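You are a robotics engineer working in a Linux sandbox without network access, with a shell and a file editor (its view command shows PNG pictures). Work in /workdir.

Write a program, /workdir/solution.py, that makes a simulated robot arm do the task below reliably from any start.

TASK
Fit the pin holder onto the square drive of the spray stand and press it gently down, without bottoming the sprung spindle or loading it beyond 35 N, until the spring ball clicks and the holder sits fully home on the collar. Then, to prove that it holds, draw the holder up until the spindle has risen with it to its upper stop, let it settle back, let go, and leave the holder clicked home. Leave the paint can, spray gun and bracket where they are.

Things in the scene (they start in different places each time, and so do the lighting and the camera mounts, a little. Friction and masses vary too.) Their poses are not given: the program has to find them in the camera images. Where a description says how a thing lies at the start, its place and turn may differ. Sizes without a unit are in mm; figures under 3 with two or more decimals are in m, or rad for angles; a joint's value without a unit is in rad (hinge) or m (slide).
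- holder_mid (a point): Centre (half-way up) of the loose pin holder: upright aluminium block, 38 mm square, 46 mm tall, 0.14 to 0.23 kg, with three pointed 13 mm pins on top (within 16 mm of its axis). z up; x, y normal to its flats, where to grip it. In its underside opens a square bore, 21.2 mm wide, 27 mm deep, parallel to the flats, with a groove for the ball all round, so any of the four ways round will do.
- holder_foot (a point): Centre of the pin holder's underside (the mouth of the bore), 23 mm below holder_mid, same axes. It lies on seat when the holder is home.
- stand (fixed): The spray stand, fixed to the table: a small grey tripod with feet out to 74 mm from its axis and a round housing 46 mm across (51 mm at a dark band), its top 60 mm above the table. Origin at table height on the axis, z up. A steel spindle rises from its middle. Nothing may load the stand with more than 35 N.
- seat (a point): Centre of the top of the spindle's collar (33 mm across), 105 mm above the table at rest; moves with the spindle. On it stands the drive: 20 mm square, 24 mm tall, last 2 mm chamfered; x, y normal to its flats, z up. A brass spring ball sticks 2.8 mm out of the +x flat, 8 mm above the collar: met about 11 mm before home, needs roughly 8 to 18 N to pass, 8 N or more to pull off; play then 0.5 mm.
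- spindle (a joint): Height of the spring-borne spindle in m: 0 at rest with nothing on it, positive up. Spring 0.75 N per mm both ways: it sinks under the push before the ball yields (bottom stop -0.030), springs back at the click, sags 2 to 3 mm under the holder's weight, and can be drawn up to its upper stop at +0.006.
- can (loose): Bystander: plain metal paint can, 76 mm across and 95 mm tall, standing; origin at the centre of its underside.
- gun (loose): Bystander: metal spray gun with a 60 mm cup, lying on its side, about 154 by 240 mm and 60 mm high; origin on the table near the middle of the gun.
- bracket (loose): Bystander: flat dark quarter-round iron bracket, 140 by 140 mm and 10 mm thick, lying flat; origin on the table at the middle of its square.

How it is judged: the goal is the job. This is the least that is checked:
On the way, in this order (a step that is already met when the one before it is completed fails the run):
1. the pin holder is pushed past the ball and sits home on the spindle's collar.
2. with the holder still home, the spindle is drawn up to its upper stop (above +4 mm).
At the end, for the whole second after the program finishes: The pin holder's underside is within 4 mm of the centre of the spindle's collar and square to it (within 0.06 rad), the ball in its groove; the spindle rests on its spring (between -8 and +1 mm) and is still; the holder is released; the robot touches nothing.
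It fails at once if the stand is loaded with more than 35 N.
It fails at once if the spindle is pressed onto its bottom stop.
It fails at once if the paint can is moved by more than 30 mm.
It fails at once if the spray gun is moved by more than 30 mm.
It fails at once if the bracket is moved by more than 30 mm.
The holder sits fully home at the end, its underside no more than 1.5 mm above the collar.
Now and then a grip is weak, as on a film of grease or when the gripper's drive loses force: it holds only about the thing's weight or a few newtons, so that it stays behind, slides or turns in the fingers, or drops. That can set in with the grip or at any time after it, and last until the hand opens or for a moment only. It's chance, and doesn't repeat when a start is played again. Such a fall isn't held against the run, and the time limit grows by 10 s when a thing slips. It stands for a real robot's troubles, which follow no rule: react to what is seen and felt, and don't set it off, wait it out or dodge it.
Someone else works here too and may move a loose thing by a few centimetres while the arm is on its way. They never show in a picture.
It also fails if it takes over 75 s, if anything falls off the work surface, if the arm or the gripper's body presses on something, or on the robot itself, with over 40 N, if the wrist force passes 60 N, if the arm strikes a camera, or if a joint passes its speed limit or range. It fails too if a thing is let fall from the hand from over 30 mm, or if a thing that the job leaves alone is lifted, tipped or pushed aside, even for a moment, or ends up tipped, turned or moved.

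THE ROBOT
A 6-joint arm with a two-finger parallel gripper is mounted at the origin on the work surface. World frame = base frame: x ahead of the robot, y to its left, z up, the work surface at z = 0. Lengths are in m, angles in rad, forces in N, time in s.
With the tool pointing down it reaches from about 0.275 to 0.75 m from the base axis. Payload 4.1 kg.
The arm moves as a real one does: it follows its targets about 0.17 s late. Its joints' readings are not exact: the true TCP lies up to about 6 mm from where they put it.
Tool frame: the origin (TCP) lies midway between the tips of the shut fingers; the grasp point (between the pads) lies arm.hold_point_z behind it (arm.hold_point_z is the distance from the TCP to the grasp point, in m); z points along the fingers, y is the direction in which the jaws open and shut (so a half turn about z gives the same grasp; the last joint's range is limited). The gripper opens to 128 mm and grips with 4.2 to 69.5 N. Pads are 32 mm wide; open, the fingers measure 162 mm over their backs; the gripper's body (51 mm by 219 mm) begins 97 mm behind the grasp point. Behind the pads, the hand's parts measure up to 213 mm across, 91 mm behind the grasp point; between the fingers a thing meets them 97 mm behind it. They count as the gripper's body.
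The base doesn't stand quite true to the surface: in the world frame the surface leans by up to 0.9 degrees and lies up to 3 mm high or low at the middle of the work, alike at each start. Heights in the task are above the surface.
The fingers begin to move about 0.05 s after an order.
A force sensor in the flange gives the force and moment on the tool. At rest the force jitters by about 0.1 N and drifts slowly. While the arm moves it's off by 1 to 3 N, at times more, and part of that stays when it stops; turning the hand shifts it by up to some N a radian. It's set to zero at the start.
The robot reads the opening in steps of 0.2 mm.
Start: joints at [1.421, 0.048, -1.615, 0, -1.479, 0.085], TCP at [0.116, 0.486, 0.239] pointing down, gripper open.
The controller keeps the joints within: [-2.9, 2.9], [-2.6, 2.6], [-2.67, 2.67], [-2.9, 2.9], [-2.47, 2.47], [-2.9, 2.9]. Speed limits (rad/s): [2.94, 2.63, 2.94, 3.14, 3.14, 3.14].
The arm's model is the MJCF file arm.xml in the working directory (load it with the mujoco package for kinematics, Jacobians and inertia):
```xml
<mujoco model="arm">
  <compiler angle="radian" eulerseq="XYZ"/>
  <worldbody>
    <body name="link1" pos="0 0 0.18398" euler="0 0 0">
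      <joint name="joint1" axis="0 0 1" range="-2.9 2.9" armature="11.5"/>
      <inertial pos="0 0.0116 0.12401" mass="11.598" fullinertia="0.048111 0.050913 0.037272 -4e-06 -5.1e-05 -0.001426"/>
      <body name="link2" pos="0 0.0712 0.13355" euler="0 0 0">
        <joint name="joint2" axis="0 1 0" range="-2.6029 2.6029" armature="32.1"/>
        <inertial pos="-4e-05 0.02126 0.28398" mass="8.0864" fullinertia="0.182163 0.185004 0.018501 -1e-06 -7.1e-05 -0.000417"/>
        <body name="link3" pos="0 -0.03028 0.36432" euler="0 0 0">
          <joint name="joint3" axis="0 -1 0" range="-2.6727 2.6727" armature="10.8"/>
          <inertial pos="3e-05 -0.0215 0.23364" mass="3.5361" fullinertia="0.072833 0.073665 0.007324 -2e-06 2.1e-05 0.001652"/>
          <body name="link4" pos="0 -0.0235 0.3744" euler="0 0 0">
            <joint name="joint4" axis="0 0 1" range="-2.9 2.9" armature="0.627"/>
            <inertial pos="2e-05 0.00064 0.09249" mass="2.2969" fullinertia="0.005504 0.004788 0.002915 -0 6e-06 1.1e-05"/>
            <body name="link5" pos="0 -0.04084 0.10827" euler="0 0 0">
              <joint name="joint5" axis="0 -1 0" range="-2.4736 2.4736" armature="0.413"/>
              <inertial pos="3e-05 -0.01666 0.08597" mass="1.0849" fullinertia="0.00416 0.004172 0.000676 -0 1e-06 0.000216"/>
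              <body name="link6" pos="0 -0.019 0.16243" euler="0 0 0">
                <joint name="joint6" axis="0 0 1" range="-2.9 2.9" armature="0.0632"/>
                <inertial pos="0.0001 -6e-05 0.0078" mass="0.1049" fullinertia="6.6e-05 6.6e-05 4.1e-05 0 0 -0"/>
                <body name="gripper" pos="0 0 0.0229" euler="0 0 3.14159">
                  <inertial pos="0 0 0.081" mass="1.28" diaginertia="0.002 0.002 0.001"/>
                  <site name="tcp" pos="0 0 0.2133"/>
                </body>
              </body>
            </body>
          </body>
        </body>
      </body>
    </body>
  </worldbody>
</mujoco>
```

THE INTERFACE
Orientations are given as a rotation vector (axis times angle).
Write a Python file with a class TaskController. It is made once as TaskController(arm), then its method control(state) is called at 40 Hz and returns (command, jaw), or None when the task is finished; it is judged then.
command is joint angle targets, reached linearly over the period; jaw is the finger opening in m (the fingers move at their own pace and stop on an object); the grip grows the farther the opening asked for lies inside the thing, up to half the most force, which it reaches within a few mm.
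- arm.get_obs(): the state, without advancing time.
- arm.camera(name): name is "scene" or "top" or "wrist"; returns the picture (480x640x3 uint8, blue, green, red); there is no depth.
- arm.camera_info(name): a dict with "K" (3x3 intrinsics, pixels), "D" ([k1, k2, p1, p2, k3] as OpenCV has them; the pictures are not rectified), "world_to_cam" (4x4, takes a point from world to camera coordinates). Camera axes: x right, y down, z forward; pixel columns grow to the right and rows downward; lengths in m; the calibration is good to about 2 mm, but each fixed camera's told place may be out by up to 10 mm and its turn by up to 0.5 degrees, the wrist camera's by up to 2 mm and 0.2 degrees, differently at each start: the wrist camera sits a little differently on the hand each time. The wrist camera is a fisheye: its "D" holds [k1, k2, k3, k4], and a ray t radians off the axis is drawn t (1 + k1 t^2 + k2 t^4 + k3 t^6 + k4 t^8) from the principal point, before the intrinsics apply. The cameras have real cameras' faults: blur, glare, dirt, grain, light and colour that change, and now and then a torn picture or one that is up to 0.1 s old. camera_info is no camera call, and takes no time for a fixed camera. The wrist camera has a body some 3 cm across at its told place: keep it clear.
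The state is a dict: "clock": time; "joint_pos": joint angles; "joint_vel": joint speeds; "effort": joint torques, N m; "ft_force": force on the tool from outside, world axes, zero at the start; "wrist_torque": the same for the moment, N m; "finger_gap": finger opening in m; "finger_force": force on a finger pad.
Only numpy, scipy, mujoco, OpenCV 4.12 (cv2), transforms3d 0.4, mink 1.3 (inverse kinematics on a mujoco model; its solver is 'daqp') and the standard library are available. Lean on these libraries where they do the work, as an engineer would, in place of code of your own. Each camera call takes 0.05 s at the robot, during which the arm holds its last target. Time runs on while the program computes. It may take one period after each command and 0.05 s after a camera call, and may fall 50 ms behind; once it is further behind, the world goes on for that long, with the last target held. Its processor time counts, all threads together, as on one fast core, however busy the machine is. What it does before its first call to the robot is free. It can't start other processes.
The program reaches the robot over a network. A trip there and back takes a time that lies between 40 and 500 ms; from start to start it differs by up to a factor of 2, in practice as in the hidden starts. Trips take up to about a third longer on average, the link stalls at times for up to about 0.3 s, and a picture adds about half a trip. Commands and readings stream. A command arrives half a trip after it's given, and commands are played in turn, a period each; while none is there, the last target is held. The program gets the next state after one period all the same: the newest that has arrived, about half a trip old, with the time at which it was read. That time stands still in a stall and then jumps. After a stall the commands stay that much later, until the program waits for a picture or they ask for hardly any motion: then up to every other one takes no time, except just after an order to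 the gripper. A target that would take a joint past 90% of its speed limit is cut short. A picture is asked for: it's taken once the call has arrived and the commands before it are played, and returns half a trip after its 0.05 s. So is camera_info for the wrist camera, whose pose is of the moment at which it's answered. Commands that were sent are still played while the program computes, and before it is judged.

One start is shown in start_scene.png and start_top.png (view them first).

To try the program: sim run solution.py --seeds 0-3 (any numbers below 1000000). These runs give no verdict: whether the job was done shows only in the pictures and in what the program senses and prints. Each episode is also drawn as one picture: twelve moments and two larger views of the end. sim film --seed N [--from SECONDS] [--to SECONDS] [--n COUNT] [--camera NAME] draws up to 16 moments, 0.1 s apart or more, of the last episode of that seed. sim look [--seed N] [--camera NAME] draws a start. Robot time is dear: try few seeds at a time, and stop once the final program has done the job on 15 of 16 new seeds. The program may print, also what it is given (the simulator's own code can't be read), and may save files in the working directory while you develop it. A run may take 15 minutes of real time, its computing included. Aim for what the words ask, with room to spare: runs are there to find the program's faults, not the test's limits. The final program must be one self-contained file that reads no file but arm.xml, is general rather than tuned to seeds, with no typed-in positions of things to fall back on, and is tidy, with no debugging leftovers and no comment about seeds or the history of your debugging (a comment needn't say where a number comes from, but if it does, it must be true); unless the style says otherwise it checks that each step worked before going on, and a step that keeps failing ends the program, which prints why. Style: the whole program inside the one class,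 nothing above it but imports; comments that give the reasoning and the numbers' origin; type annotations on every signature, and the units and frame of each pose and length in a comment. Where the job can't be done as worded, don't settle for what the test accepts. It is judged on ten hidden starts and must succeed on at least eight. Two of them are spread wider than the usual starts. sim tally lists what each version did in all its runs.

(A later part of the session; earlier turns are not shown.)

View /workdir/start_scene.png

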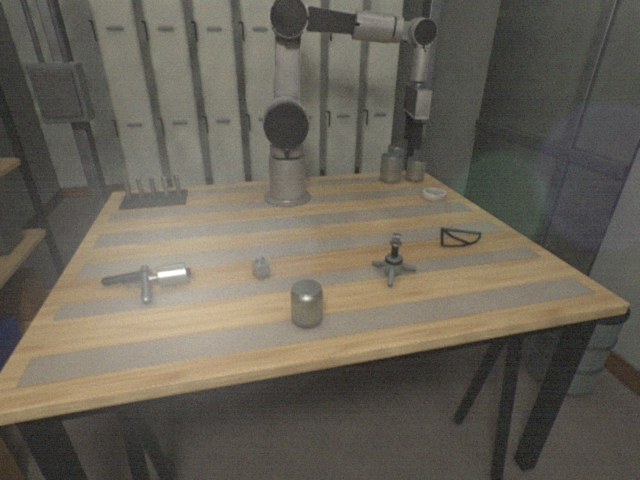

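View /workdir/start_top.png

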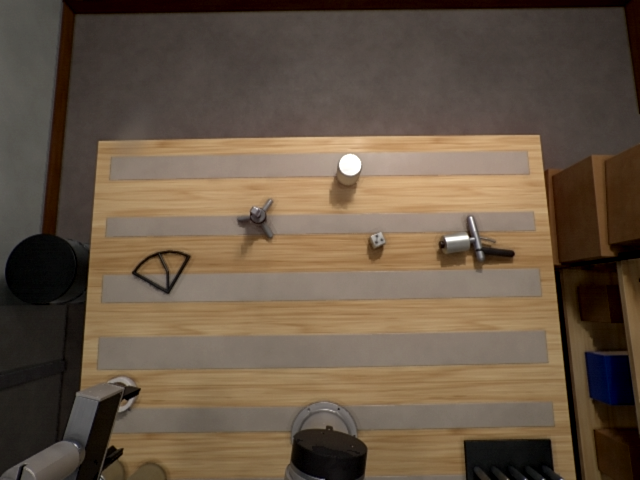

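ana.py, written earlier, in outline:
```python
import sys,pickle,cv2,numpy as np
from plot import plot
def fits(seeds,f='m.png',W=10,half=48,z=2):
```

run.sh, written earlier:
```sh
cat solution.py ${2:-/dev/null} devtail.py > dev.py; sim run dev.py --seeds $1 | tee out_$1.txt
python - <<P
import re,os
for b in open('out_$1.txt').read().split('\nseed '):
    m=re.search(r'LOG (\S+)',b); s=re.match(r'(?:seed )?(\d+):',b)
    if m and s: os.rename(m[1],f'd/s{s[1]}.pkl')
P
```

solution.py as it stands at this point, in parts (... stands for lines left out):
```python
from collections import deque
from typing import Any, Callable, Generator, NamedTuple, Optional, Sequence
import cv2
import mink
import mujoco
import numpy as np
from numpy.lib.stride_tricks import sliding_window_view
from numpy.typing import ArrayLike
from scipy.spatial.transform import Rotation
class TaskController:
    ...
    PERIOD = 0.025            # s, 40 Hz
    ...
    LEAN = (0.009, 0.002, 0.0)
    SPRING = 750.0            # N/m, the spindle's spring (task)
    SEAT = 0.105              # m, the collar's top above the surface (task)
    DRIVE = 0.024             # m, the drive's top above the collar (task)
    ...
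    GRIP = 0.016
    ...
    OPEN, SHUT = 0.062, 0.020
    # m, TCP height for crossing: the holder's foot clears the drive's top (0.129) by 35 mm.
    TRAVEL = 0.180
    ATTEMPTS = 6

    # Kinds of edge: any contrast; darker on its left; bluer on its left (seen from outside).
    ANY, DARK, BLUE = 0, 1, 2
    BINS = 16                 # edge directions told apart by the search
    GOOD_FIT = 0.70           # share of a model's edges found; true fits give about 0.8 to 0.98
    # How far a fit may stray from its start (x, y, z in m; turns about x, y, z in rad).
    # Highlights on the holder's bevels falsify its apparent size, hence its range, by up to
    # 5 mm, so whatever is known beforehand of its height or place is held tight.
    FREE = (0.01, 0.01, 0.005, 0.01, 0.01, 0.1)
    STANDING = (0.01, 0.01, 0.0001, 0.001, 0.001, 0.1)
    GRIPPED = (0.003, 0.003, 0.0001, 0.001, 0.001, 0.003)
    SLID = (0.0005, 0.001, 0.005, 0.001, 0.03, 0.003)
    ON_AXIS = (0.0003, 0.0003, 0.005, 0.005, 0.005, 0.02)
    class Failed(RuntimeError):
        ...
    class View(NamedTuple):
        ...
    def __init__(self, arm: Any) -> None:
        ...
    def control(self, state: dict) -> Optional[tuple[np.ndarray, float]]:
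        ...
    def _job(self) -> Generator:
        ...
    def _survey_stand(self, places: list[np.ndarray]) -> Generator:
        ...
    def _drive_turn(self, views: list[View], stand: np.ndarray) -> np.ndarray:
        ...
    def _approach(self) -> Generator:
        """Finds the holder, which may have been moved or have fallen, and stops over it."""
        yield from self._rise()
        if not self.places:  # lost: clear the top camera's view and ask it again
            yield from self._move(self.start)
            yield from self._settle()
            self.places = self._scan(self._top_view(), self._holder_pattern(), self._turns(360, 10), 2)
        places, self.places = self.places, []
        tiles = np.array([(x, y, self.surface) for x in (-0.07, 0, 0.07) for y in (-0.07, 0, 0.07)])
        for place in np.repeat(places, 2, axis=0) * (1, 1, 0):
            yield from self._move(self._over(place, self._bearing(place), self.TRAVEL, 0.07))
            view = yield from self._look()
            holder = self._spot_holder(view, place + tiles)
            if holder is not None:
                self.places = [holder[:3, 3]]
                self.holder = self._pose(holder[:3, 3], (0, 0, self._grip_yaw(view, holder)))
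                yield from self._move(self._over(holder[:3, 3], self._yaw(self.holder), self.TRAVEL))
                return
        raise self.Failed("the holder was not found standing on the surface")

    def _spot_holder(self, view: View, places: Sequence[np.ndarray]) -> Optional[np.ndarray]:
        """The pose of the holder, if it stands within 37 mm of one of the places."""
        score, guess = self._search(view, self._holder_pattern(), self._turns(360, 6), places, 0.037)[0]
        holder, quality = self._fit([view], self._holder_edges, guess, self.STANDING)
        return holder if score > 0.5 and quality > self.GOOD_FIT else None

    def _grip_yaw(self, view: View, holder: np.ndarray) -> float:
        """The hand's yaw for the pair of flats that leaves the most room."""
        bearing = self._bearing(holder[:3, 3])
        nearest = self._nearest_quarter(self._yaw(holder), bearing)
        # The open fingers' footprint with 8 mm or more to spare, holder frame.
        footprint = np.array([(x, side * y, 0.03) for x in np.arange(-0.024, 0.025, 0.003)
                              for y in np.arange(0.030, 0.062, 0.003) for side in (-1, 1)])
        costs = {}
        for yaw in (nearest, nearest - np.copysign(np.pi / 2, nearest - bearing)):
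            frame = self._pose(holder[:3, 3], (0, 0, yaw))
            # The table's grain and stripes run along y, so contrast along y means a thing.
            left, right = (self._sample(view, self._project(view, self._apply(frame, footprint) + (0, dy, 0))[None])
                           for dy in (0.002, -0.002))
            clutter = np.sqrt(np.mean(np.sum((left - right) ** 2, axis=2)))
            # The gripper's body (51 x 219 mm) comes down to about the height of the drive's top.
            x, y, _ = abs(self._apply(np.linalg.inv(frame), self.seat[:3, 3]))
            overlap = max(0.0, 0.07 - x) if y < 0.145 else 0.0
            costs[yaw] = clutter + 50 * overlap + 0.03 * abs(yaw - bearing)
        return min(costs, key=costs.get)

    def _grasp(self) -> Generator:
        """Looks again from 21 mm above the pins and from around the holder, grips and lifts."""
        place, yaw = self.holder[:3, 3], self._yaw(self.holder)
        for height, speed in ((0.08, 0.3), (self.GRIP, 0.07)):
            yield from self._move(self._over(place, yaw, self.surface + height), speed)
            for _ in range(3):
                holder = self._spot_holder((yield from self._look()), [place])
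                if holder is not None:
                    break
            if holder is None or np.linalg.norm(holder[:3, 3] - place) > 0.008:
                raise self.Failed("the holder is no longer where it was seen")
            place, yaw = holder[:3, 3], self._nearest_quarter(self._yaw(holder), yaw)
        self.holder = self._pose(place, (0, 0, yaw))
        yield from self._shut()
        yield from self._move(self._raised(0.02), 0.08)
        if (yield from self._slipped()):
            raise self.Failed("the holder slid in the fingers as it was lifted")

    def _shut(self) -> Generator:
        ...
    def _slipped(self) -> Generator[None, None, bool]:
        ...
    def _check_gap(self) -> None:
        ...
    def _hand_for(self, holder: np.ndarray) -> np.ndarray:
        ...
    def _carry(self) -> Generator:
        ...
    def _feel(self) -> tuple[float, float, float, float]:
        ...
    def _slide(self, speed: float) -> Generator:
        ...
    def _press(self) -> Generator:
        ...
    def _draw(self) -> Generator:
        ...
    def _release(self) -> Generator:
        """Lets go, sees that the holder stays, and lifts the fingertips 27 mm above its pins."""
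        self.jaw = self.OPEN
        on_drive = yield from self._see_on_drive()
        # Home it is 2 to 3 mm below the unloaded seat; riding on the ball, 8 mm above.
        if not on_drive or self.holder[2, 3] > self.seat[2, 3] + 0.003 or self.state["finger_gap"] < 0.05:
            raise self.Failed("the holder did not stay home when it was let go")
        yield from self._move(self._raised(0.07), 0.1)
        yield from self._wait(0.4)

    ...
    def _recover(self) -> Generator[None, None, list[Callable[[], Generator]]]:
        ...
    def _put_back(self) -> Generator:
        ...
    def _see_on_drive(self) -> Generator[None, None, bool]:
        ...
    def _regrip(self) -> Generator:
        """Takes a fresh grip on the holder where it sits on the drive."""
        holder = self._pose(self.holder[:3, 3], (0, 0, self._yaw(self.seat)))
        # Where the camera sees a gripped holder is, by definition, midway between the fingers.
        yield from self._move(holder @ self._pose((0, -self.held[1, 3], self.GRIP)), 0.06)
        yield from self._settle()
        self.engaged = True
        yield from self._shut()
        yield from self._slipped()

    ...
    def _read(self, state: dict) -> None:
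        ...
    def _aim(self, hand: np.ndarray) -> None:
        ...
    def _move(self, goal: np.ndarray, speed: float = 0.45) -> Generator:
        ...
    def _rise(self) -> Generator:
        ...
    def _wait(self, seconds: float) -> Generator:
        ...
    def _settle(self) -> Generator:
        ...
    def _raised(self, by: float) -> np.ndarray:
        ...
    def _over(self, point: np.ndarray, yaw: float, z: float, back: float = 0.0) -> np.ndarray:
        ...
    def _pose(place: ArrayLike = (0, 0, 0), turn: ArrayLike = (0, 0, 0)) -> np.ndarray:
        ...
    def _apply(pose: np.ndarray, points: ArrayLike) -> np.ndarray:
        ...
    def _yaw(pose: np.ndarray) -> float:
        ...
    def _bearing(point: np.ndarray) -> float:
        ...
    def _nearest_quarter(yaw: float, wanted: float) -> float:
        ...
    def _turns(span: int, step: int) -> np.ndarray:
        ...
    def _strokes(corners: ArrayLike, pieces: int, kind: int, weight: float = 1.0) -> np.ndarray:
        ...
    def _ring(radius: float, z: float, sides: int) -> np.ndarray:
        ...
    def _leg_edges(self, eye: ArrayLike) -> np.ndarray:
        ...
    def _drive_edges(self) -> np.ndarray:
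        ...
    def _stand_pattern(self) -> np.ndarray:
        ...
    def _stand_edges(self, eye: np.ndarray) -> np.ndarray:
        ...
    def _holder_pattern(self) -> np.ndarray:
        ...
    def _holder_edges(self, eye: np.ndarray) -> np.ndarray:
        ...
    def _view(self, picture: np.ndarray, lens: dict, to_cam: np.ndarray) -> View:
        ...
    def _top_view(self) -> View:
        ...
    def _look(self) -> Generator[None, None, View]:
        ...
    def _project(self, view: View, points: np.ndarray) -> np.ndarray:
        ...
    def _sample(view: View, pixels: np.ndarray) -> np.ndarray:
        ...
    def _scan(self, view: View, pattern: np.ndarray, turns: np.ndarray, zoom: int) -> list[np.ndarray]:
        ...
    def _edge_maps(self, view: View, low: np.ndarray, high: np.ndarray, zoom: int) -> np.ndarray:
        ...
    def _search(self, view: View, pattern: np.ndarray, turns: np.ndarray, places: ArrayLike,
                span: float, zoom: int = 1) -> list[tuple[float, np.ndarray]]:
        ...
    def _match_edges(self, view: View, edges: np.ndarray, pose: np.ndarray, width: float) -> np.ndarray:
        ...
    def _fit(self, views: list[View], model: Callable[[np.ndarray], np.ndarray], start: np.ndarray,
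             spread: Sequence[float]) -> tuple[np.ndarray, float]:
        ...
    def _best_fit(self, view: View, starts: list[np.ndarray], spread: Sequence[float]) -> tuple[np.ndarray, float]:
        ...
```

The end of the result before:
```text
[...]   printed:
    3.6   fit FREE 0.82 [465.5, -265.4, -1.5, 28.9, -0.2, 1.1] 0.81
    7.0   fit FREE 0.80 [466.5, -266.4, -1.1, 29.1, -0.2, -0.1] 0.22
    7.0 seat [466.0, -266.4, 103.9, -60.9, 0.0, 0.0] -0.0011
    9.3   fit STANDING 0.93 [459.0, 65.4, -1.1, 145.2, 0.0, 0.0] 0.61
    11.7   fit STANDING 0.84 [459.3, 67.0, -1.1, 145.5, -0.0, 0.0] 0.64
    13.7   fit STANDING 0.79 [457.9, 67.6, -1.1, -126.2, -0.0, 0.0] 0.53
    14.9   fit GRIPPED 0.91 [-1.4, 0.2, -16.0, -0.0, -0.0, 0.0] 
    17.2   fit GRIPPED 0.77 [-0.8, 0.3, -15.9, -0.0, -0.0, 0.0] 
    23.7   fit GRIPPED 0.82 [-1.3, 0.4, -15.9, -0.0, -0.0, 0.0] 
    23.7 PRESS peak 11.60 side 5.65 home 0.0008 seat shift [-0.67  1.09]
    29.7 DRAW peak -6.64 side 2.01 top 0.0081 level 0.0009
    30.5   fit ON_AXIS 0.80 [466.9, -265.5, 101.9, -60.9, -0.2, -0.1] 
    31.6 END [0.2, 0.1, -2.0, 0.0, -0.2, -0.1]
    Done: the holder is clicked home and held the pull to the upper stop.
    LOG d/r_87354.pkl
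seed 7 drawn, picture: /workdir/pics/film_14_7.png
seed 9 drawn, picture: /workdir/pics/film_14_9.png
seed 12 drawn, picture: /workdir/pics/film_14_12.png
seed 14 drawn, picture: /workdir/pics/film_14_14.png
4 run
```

```bash
cd /workdir; python -c "
import ana; ana.fits([9,12,14],W=7,z=3,half=45)"; python ana.py f 9 14
```

View /workdir/m.png

View /workdir/m2.png

View /workdir/pics/film_14_12.png

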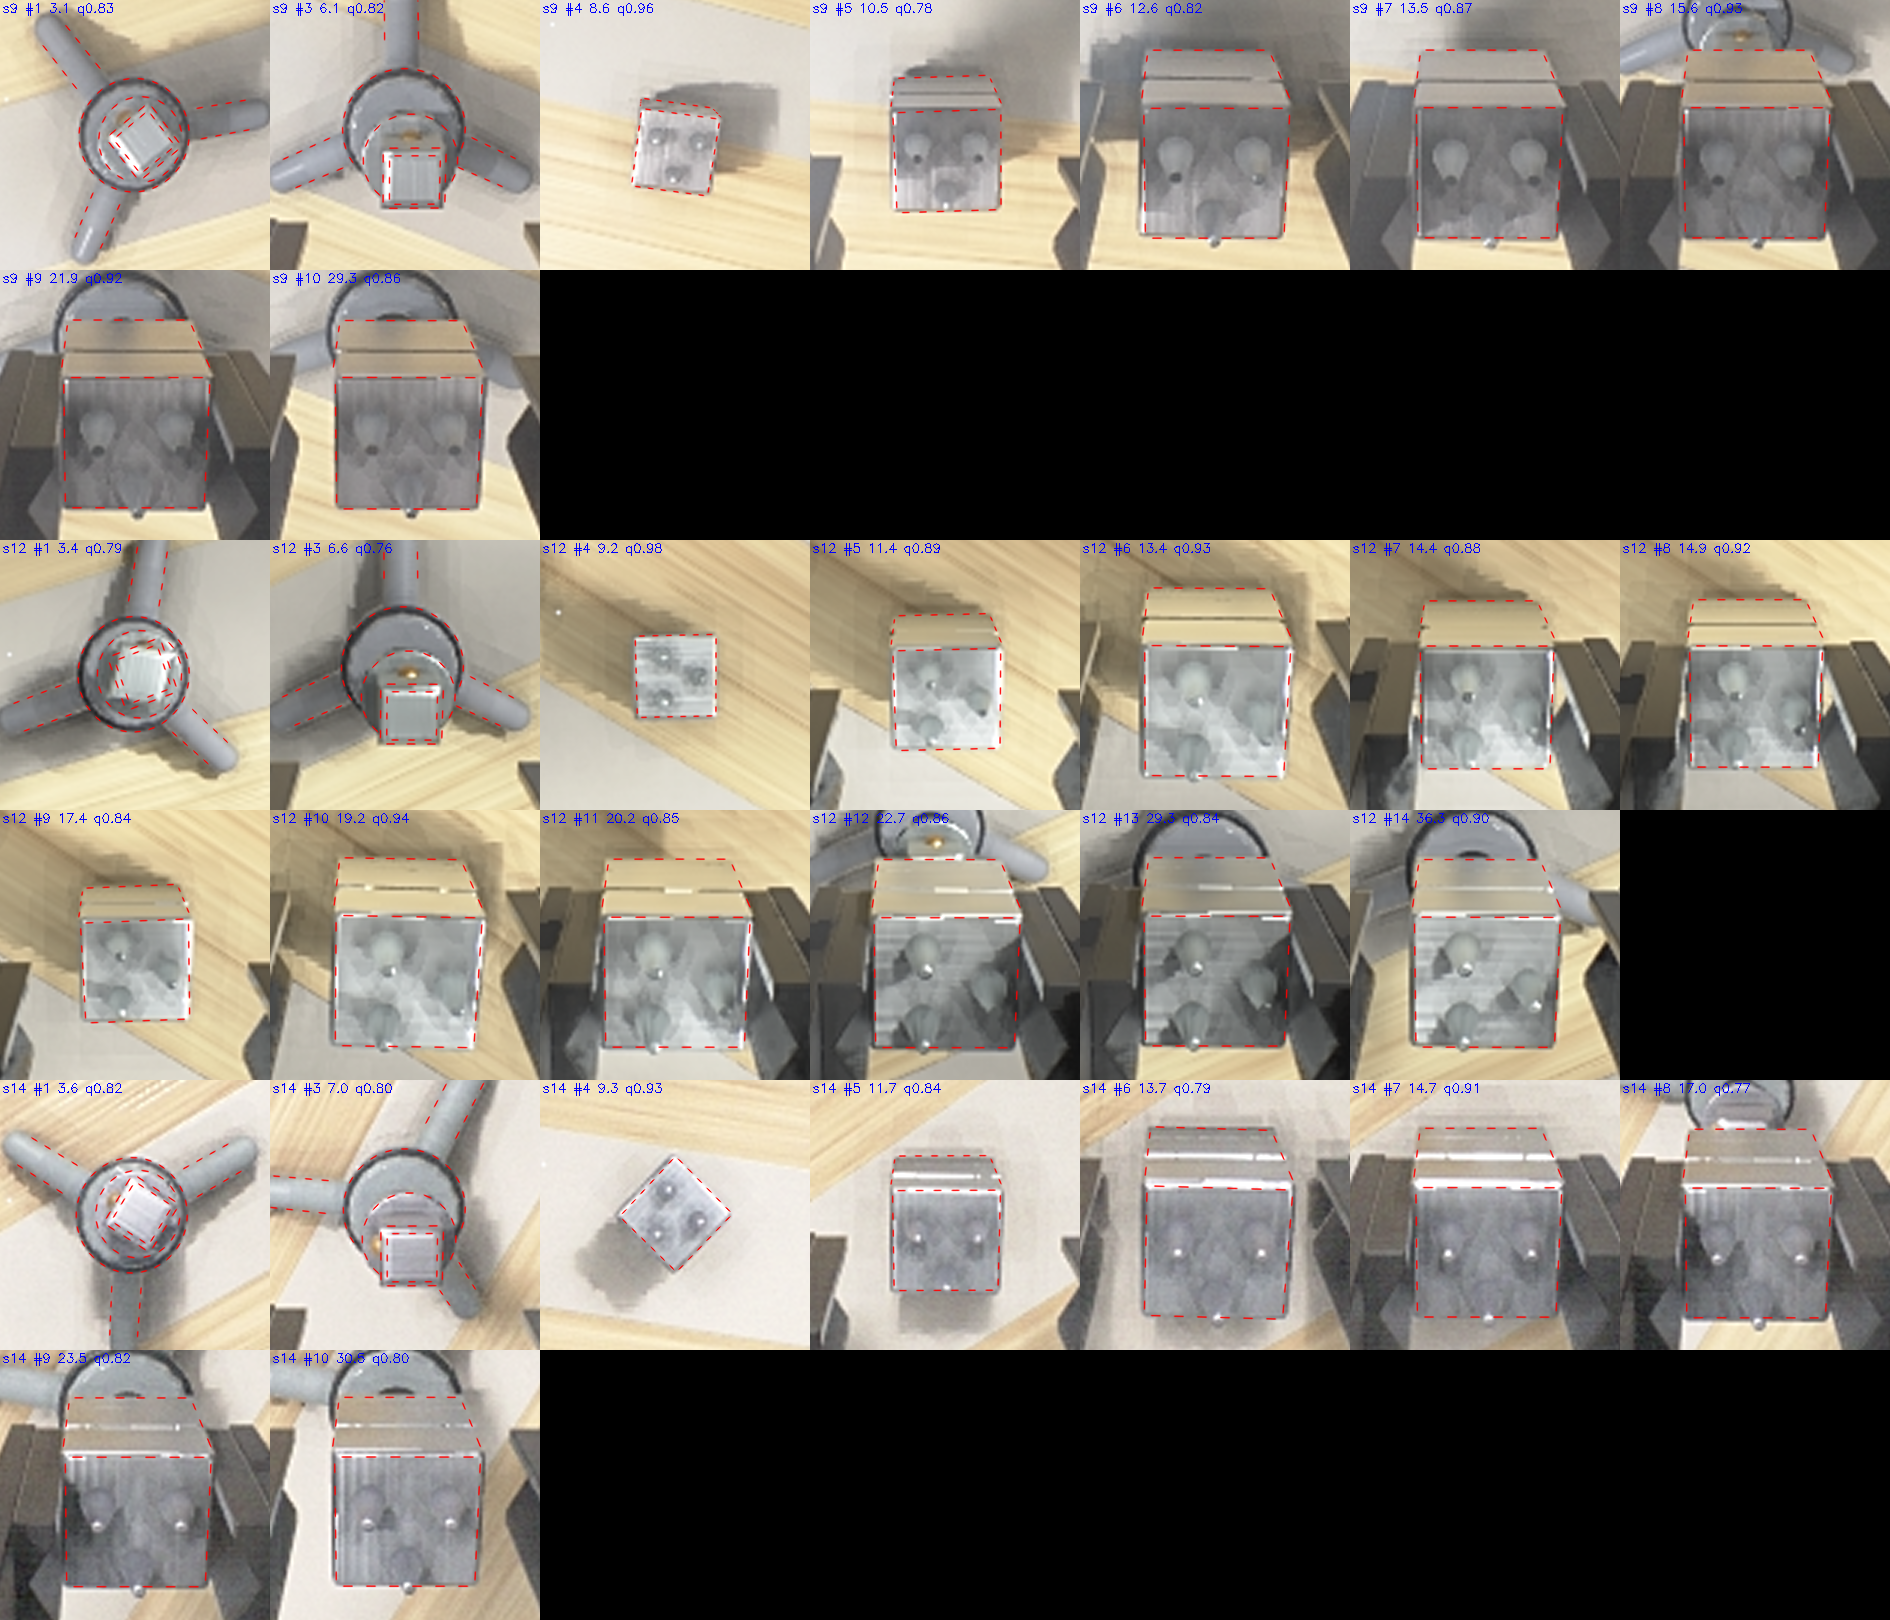

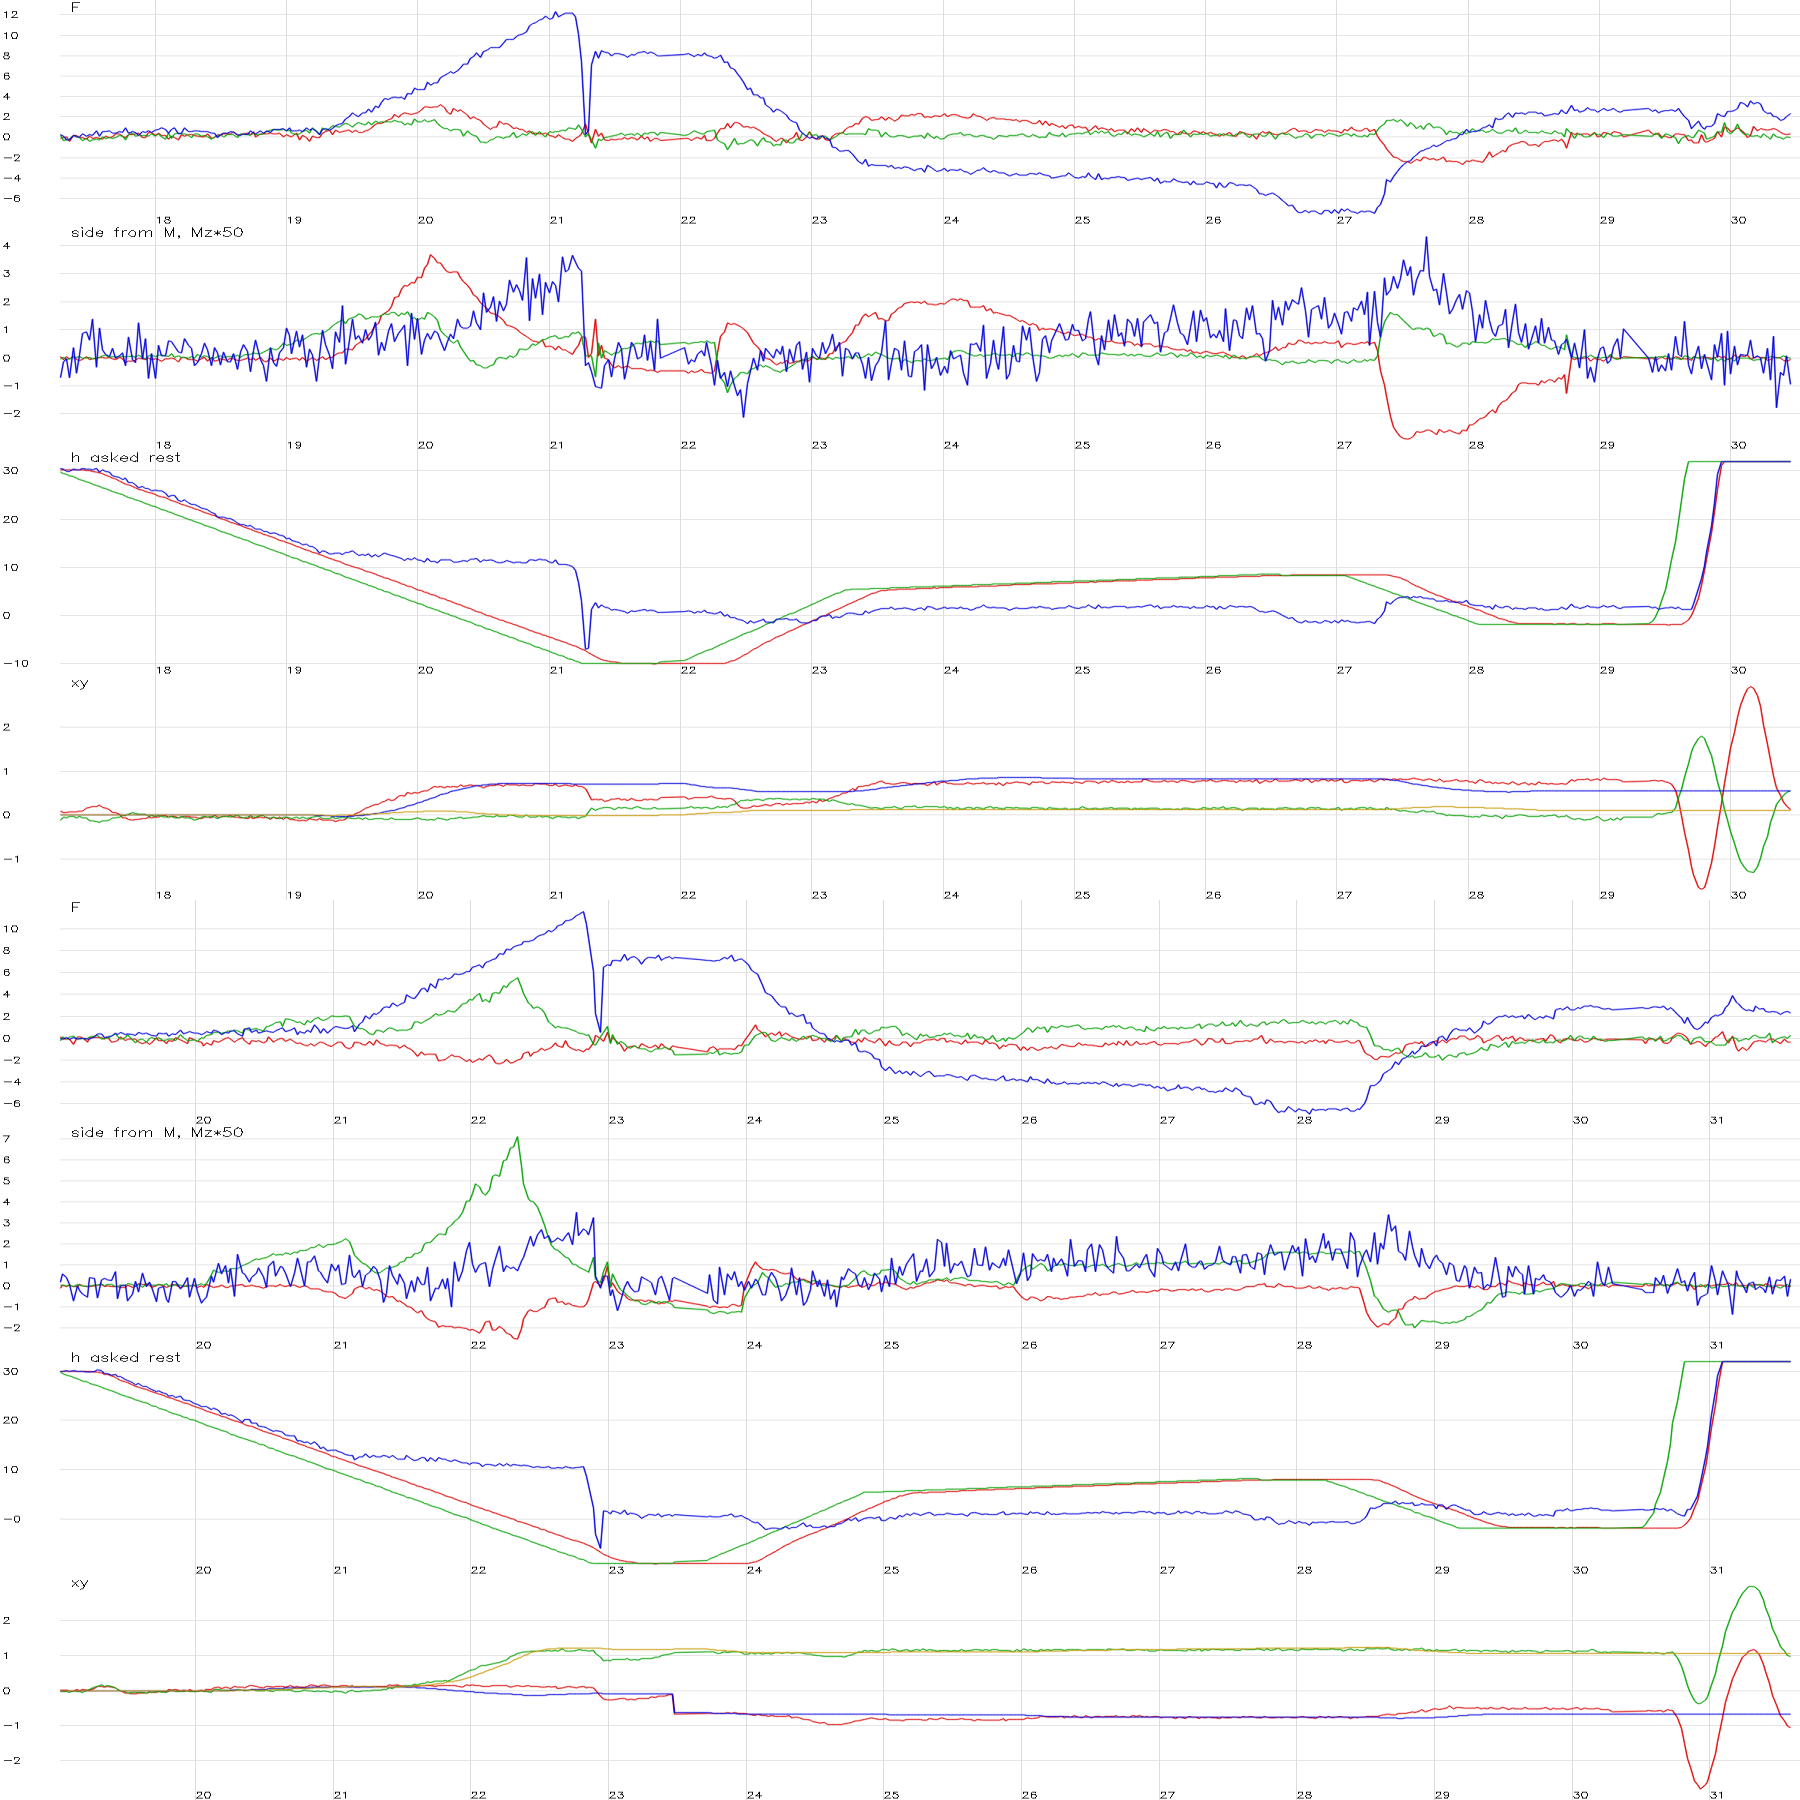

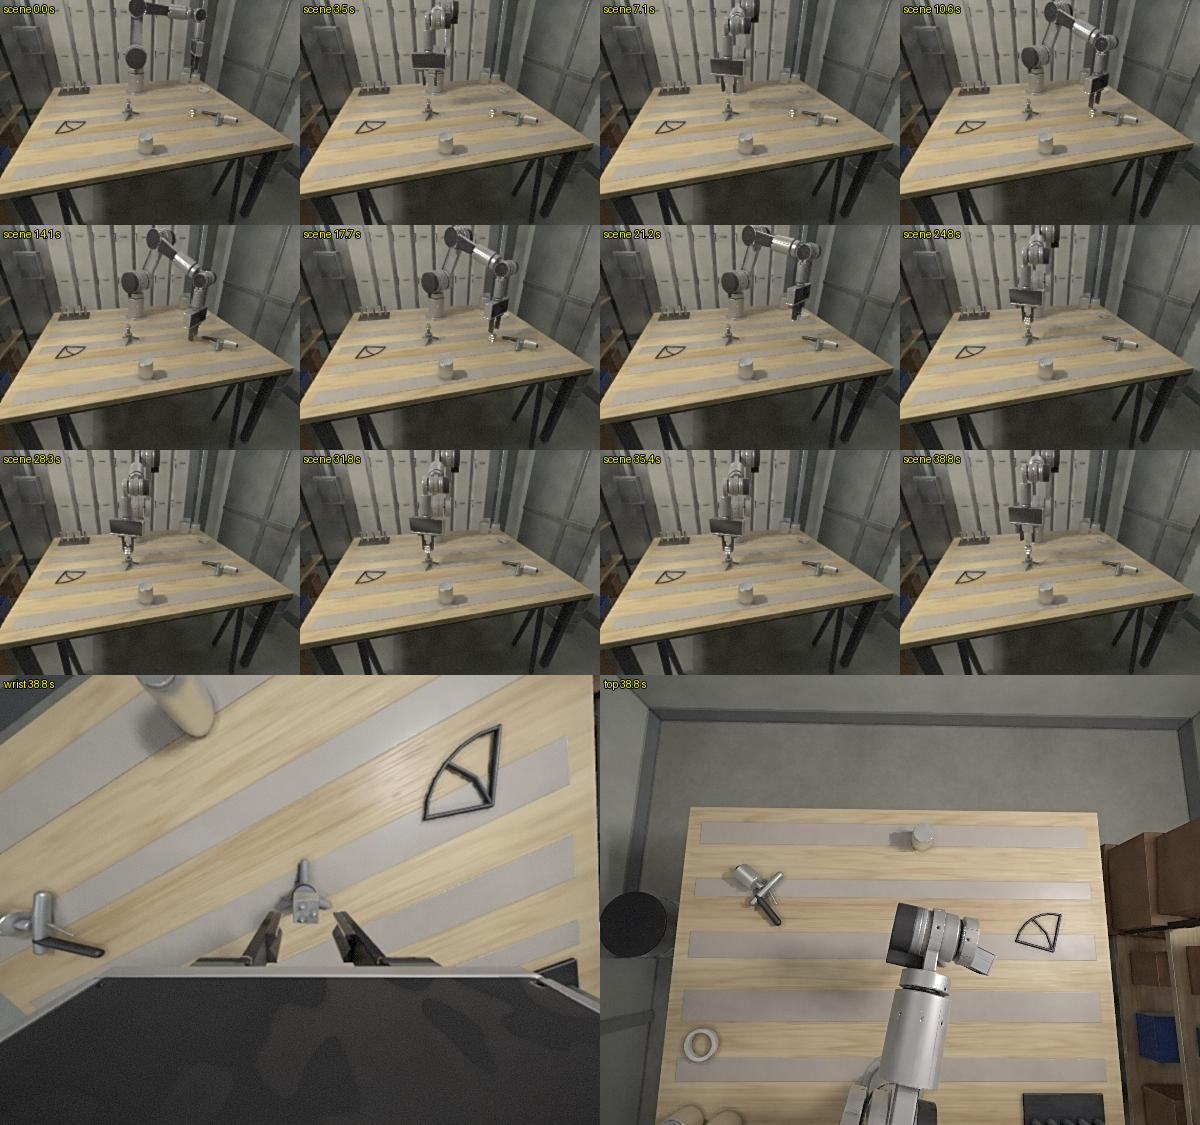

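```bash
cd /workdir; python - <<'E'
s=open('solution.py').read()
def rep(a,b):
    global s
    assert a in s,a
    s=s.replace(a,b)
rep('''            holder = self._spot_holder(view, place + tiles)
            if holder is not None:
''','''            score, guess = self._search(view, self._holder_pattern(), self._turns(360, 6), place + tiles, 0.037)[0]
            holder, quality = self._fit([view], self._holder_edges, guess, self.STANDING)
            if score > 0.5 and quality > self.GOOD_FIT:  # the holder scores about 0.6 to 0.8
''')
a=s.index("    def _spot_holder");b=s.index("    def _grip_yaw");s=s[:a]+s[b:]
a=s.index("        place, yaw = self.holder[:3, 3], self._yaw(self.holder)");b=s.index("        yield from self._shut()\n        yield from self._move(self._raised(0.02)")
s=s[:a]+'''        for height, speed in ((0.08, 0.3), (self.GRIP, 0.07)):
            place, yaw = self.holder[:3, 3], self._yaw(self.holder)
            yield from self._move(self._over(place, yaw, self.surface + height), speed)
            for _ in range(3):
                view = yield from self._look()
                outline = self._holder_edges(np.linalg.inv(view.to_cam @ self.holder)[:3, 3])
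                turns = self._turns(360, 4)[np.arange(-3, 4)] @ self.holder[:3, :3]
                guess = self._search(view, outline, turns, [place], 0.02)[0][1]
                holder, quality = self._best_fit(view, [self.holder, guess], self.STANDING)
                if quality > self.GOOD_FIT:
                    break
            # The open fingers pass 12 mm from the flats.
            if quality <= self.GOOD_FIT or np.linalg.norm(holder[:3, 3] - place) > 0.008:
                raise self.Failed("the holder is no longer where it was seen")
            self.holder = self._pose(holder[:3, 3], (0, 0, self._yaw(holder)))
'''+s[b:]
rep("GOOD_FIT = 0.70           # share of a model's edges found; true fits give about 0.8 to 0.98","GOOD_FIT = 0.68           # share of the holder's edges found; true fits give 0.75 to 0.98")
rep('''        on_drive = yield from self._see_on_drive()
        # Home it is 2 to 3 mm below the unloaded seat; riding on the ball, 8 mm above.
        if not on_drive or self.holder[2, 3] > self.seat[2, 3] + 0.003 or self.state["finger_gap"] < 0.05:
            raise self.Failed("the holder did not stay home when it was let go")
''','''        seen = yield from self._see_on_drive()
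        if self.state["finger_gap"] < 0.05:
            raise self.Failed("the fingers did not open")
        if not seen:
            print("The last pictures are unclear; only the force readings show the holder home.")
        elif self.holder[2, 3] > self.seat[2, 3] + 0.004:  # home it is at -2.5 mm, on the ball at +8
            raise self.Failed("the holder did not stay home when it was let go")
''')
open('solution.py','w').write(s)
E
cat > fA.py <<'E'

def fault(s,r):
    # loose fingers in the first press, then in the first draw, each until the hand opens
    if s.jaw==s.OPEN: s.loose=False
    push=s._feel()[0]
    if s.stage=='_press' and s.count['_press']==1 and push>7: s.loose=True
    if s.stage=='_draw' and s.count['_draw']==1 and push<-2: s.loose=True
    return (r[0],.0383) if getattr(s,'loose',0) else r
E
cat > fC.py <<'E'

def fault(s,r):
    if s.stage=='_carry' and s.count['_carry']==1 and 1.35<s.state['clock']-s.t0<1.7: return r[0],.040
    return r
E
cat > fD.py <<'E'

def fault(s,r):
    # first aim 5 mm off; then let go just above the drive on the second try
    if s.stage=='_carry' and s.count['_carry']==1 and not hasattr(s,'off'): s.off=1; s.seat[:3,3]+=.005*s.seat[:3,0]
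    if s.stage=='_recover' and s.off==1: s.off=2; s.seat[:3,3]-=.0075*s.seat[:3,0]
    if s.stage=='_press' and s.count['_press']==2 and .7<s.state['clock']-s.t0<1.1: return r[0],.040
    return r
E
bash run.sh 15 fA.py; bash run.sh 16 fD.py; bash run.sh 17-18 fC.py
```

```text
seed 15: ran (38.39 s, 0.28 s of it while the program computed)
  peaks (forces smoothed over 0.04 s; joint_speed as a share of its limit): {'wrist_N': 10.37, 'joint_speed': 0.6}
  printed:
    2.8   fit FREE 0.84 [489.7, 281.2, -1.2, 83.7, 0.4, 0.6] 0.90
    6.2   fit FREE 0.89 [489.4, 280.6, -0.1, -36.2, -0.0, -0.2] 0.54
    6.2 seat [489.7, 281.0, 104.9, 53.8, 0.0, 0.0] -0.0001
    9.1   fit STANDING 0.97 [606.7, -236.8, -0.1, 18.3, -0.0, 0.0] 0.78
    11.5   fit STANDING 0.96 [608.9, -238.1, -0.1, -71.3, 0.0, 0.0] 0.78
    12.9   fit STANDING 0.84 [608.7, -238.1, -0.1, -70.5, -0.0, 0.0] 0.76
    14.1   fit GRIPPED 0.89 [0.1, 2.6, -16.6, 0.0, 0.0, 0.0] 
    16.9   fit GRIPPED 0.88 [-0.4, 2.6, -16.5, -0.0, 0.0, 0.0] 
    23.3   fit GRIPPED 0.72 [-2.0, 3.5, -16.5, -0.0, 0.0, 0.0] 
    23.3   fit SLID 0.88 [1.1, 3.2, -6.1, 0.0, 1.0, 0.0] 0.61
    Attempt 1 failed: the holder slid in the fingers as it was pressed.
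    23.3 _recover
    24.2   fit GRIPPED 0.89 [1.1, 3.2, -6.1, 0.0, 1.0, 0.0] 
    25.1   fit ON_AXIS 0.69 [489.2, 281.1, 107.8, 53.8, -0.0, -0.4] 
    25.1 _regrip
    27.1   fit GRIPPED 0.78 [0.1, 3.4, -16.2, -0.1, 0.0, -0.0] 
    29.6   fit GRIPPED 0.70 [-0.2, 3.6, -16.2, -0.1, 0.0, -0.0] 
    29.6 PRESS peak 12.69 side 2.67 home -0.0016 seat shift [-0.55  0.9 ]
    35.1 DRAW peak -6.61 side 4.35 top 0.0049 level -0.0017
    35.9   fit ON_AXIS 0.80 [489.4, 281.1, 103.1, 53.5, 0.0, 0.4] 
    37.0 END [0.4, -0.6, -1.7, -0.3, 0.0, 0.4]
    Done: the holder is clicked home and held the pull to the upper stop.
    LOG d/r_68981.pkl
seed 15 drawn, picture: /workdir/pics/film_15_15.png
1 run
seed 16: stopped at 14.64 s: the program stopped with an error, or used up its computing time (14.64 s, 0.19 s of it while the program computed)
  peaks (forces smoothed over 0.04 s; joint_speed as a share of its limit): {'wrist_N': 2.99, 'joint_speed': 0.54}; upsets: ['holder was moved 20 mm at 1.6 s']
  printed:
    Traceback (most recent call last):
      File "/workdir/dev.py", line 845, in control
        if r is not None and 'fault' in globals(): r=fault(s,r)
                                                     ~~~~~^^^^^
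      File "/workdir/dev.py", line 796, in fault
        if s.stage=='_recover' and s.off==1: s.off=2; s.seat[:3,3]-=.0075*s.seat[:3,0]
                                   ^^^^^
    AttributeError: 'TaskController' object has no attribute 'off'
    3.5   fit FREE 0.76 [586.8, -201.9, -0.8, 107.8, 0.5, 0.5] 0.88
    6.7   fit FREE 0.90 [587.1, -201.4, -0.2, -12.2, -0.0, 0.5] 0.45
    6.7 seat [586.8, -202.6, 104.8, -12.2, 0.0, 0.0] -0.0002
    9.1   fit STANDING 0.97 [525.3, 218.4, -0.2, 4.1, 0.0, -0.0] 0.74
    11.3   fit STANDING 0.86 [525.5, 219.2, -0.2, 4.5, 0.0, -0.0] 0.72
    13.5   fit STANDING 0.83 [524.2, 218.7, -0.2, 5.3, 0.0, 0.0] 0.68
    14.6   fit GRIPPED 0.42 [-1.4, 1.2, -16.0, -0.0, 0.0, -0.0] 
    14.6   fit SLID 0.91 [-1.8, 1.1, -32.9, 0.0, 2.5, 0.0] 0.72
    Attempt 1 failed: the holder slid in the fingers as it was lifted.
    14.6 _recover
seed 16 drawn, picture: /workdir/pics/film_16_16.png
1 run
seed 17: ran (46.55 s, 0.54 s of it while the program computed)
  peaks (forces smoothed over 0.04 s; joint_speed as a share of its limit): {'wrist_N': 4.63, 'joint_speed': 0.59}
  printed:
    3.2   fit FREE 0.84 [661.6, 88.8, -2.0, 109.4, -0.7, 0.7] 0.84
    6.5   fit FREE 0.86 [662.6, 88.0, -1.4, -10.4, -0.1, -0.4] 0.52
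    6.5 seat [662.6, 89.0, 103.6, -10.4, 0.0, 0.0] -0.0014
    8.9   fit STANDING 0.98 [465.7, -246.6, -1.4, -50.2, -0.0, 0.0] 0.80
    11.1   fit STANDING 0.91 [465.4, -245.8, -1.4, -50.7, -0.0, 0.0] 0.89
    13.2   fit STANDING 0.90 [464.9, -245.6, -1.3, -50.3, 0.0, 0.0] 0.84
    14.3   fit GRIPPED 0.86 [0.1, 0.7, -16.0, -0.1, -0.0, -0.0] 
    Attempt 1 failed: the holder dropped out of the fingers.
    17.0 _recover
    While recovering: the holder dropped out of the fingers.
    18.2   fit ON_AXIS 0.41 [662.7, 89.2, 98.8, -9.5, 0.1, -0.2] 
    18.5   fit ON_AXIS 0.41 [662.7, 89.1, 121.7, -10.2, 0.1, -0.0] 
    18.8   fit ON_AXIS 0.46 [662.6, 89.1, 121.6, -10.3, 0.1, -0.0] 
    20.6   fit STANDING 0.64 [669.7, 102.8, -1.4, 80.3, -0.0, 0.0] 0.51
    20.9   fit STANDING 0.56 [659.3, 81.2, -1.4, -80.8, -0.0, 0.0] 0.49
    Attempt 2 failed: the holder was not found standing on the surface.
    20.9 _recover
    26.8   fit STANDING 0.75 [688.6, -127.4, -1.4, 117.2, -0.0, -0.0] 0.56
    29.3   fit STANDING 0.70 [680.4, -114.8, -1.4, -60.3, 0.0, 0.0] 0.61
    Attempt 3 failed: the holder is no longer where it was seen.
    29.3 _recover
    31.8   fit STANDING 0.76 [688.8, -128.6, -1.4, -151.1, 0.0, 0.0] 0.54
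    34.3   fit STANDING 0.62 [689.9, -130.0, -1.4, -57.4, -0.0, 0.0] 0.61
    34.6   fit STANDING 0.66 [680.4, -114.7, -1.4, -59.8, 0.0, -0.0] 0.62
    34.8   fit STANDING 0.68 [680.5, -114.6, -1.4, -60.0, 0.0, 0.0] 0.61
    Attempt 4 failed: the holder is no longer where it was seen.
    34.8 _recover
    37.2   fit STANDING 0.75 [688.8, -129.2, -1.4, -148.5, 0.0, -0.0] 0.54
    39.8   fit STANDING 0.67 [680.6, -114.7, -1.4, -59.6, 0.0, 0.0] 0.60
    40.1   fit STANDING 0.69 [680.5, -114.8, -1.4, -59.5, -0.0, 0.0] 0.61
    Attempt 5 failed: the holder is no longer where it was seen.
    40.1 _recover
    42.4   fit STANDING 0.78 [688.6, -127.1, -1.4, 123.6, -0.0, -0.0] 0.60
    44.8   fit STANDING 0.67 [680.7, -114.4, -1.4, -60.0, 0.0, 0.0] 0.61
    45.1   fit STANDING 0.69 [680.8, -114.3, -1.4, -60.2, 0.0, 0.0] 0.62
    Attempt 6 failed: the holder is no longer where it was seen.
    45.1 _recover
    Stopped: the job failed 6 times.
    LOG d/r_38803.pkl
seed 18: ran (47.65 s, 0.29 s of it while the program computed)
  peaks (forces smoothed over 0.04 s; joint_speed as a share of its limit): {'wrist_N': 10.87, 'joint_speed': 0.6}; upsets: ['holder was moved 35 mm at 10.7 s']
  printed:
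    3.5   fit FREE 0.73 [617.5, -139.7, -0.2, 86.7, -0.0, 0.5] 0.81
    7.0   fit FREE 0.73 [618.3, -139.3, -0.7, -33.2, 0.3, 0.2] 0.52
    7.0 seat [618.5, -140.0, 104.3, -33.2, 0.0, 0.0] -0.0007
    9.7   fit STANDING 0.66 [567.7, 463.8, -0.7, -172.7, -0.0, -0.0] 0.45
    10.1   fit STANDING 0.56 [481.1, 451.5, -0.7, -173.8, 0.0, 0.0] 0.45
    12.1   fit STANDING 0.83 [452.1, 181.0, -0.7, -65.7, 0.0, 0.0] 0.55
    14.2   fit STANDING 0.82 [450.7, 180.7, -0.7, 25.1, -0.0, -0.0] 0.75
    16.4   fit STANDING 0.86 [450.7, 180.1, -0.7, 25.2, 0.0, 0.0] 0.79
    17.5   fit GRIPPED 0.71 [-0.2, 0.2, -16.0, 0.0, -0.0, 0.0] 
    Attempt 1 failed: the holder dropped out of the fingers.
    20.0 _recover
    While recovering: the holder dropped out of the fingers.
    21.2   fit ON_AXIS 0.31 [618.7, -139.9, 117.2, -32.6, 0.0, -0.1] 
    21.5   fit ON_AXIS 0.31 [618.7, -139.9, 117.2, -32.6, -0.0, -0.1] 
    21.8   fit ON_AXIS 0.31 [618.6, -140.0, 116.8, -33.1, -0.0, -0.0] 
    23.5   fit STANDING 0.73 [580.2, 10.6, -0.7, -140.3, 0.0, -0.0] 0.63
    26.0   fit STANDING 0.72 [580.4, 8.8, -0.7, -47.0, 0.0, -0.0] 0.76
    28.2   fit STANDING 0.83 [580.1, 9.2, -0.7, -47.6, -0.0, 0.0] 0.78
    29.4   fit GRIPPED 0.79 [0.0, 0.1, -16.0, -0.0, 0.0, 0.0] 
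    31.2   fit GRIPPED 0.87 [-0.5, 0.3, -16.0, 0.0, -0.0, 0.0] 
    37.9   fit GRIPPED 0.90 [-0.4, 0.3, -16.0, -0.0, -0.0, 0.0] 
    37.9 PRESS peak 13.00 side 3.22 home 0.0007 seat shift [-0.45  0.02]
    44.3 DRAW peak -7.10 side 2.35 top 0.0080 level 0.0004
    45.1   fit ON_AXIS 0.85 [618.2, -139.8, 101.5, -33.8, -0.2, 0.0] 
    46.2 END [0.0, -0.0, -2.8, -0.6, -0.2, 0.0]
    Done: the holder is clicked home and held the pull to the upper stop.
    LOG d/r_95442.pkl
seed 17 drawn, picture: /workdir/pics/film_18_17.png
seed 18 drawn, picture: /workdir/pics/film_18_18.png
2 run
```

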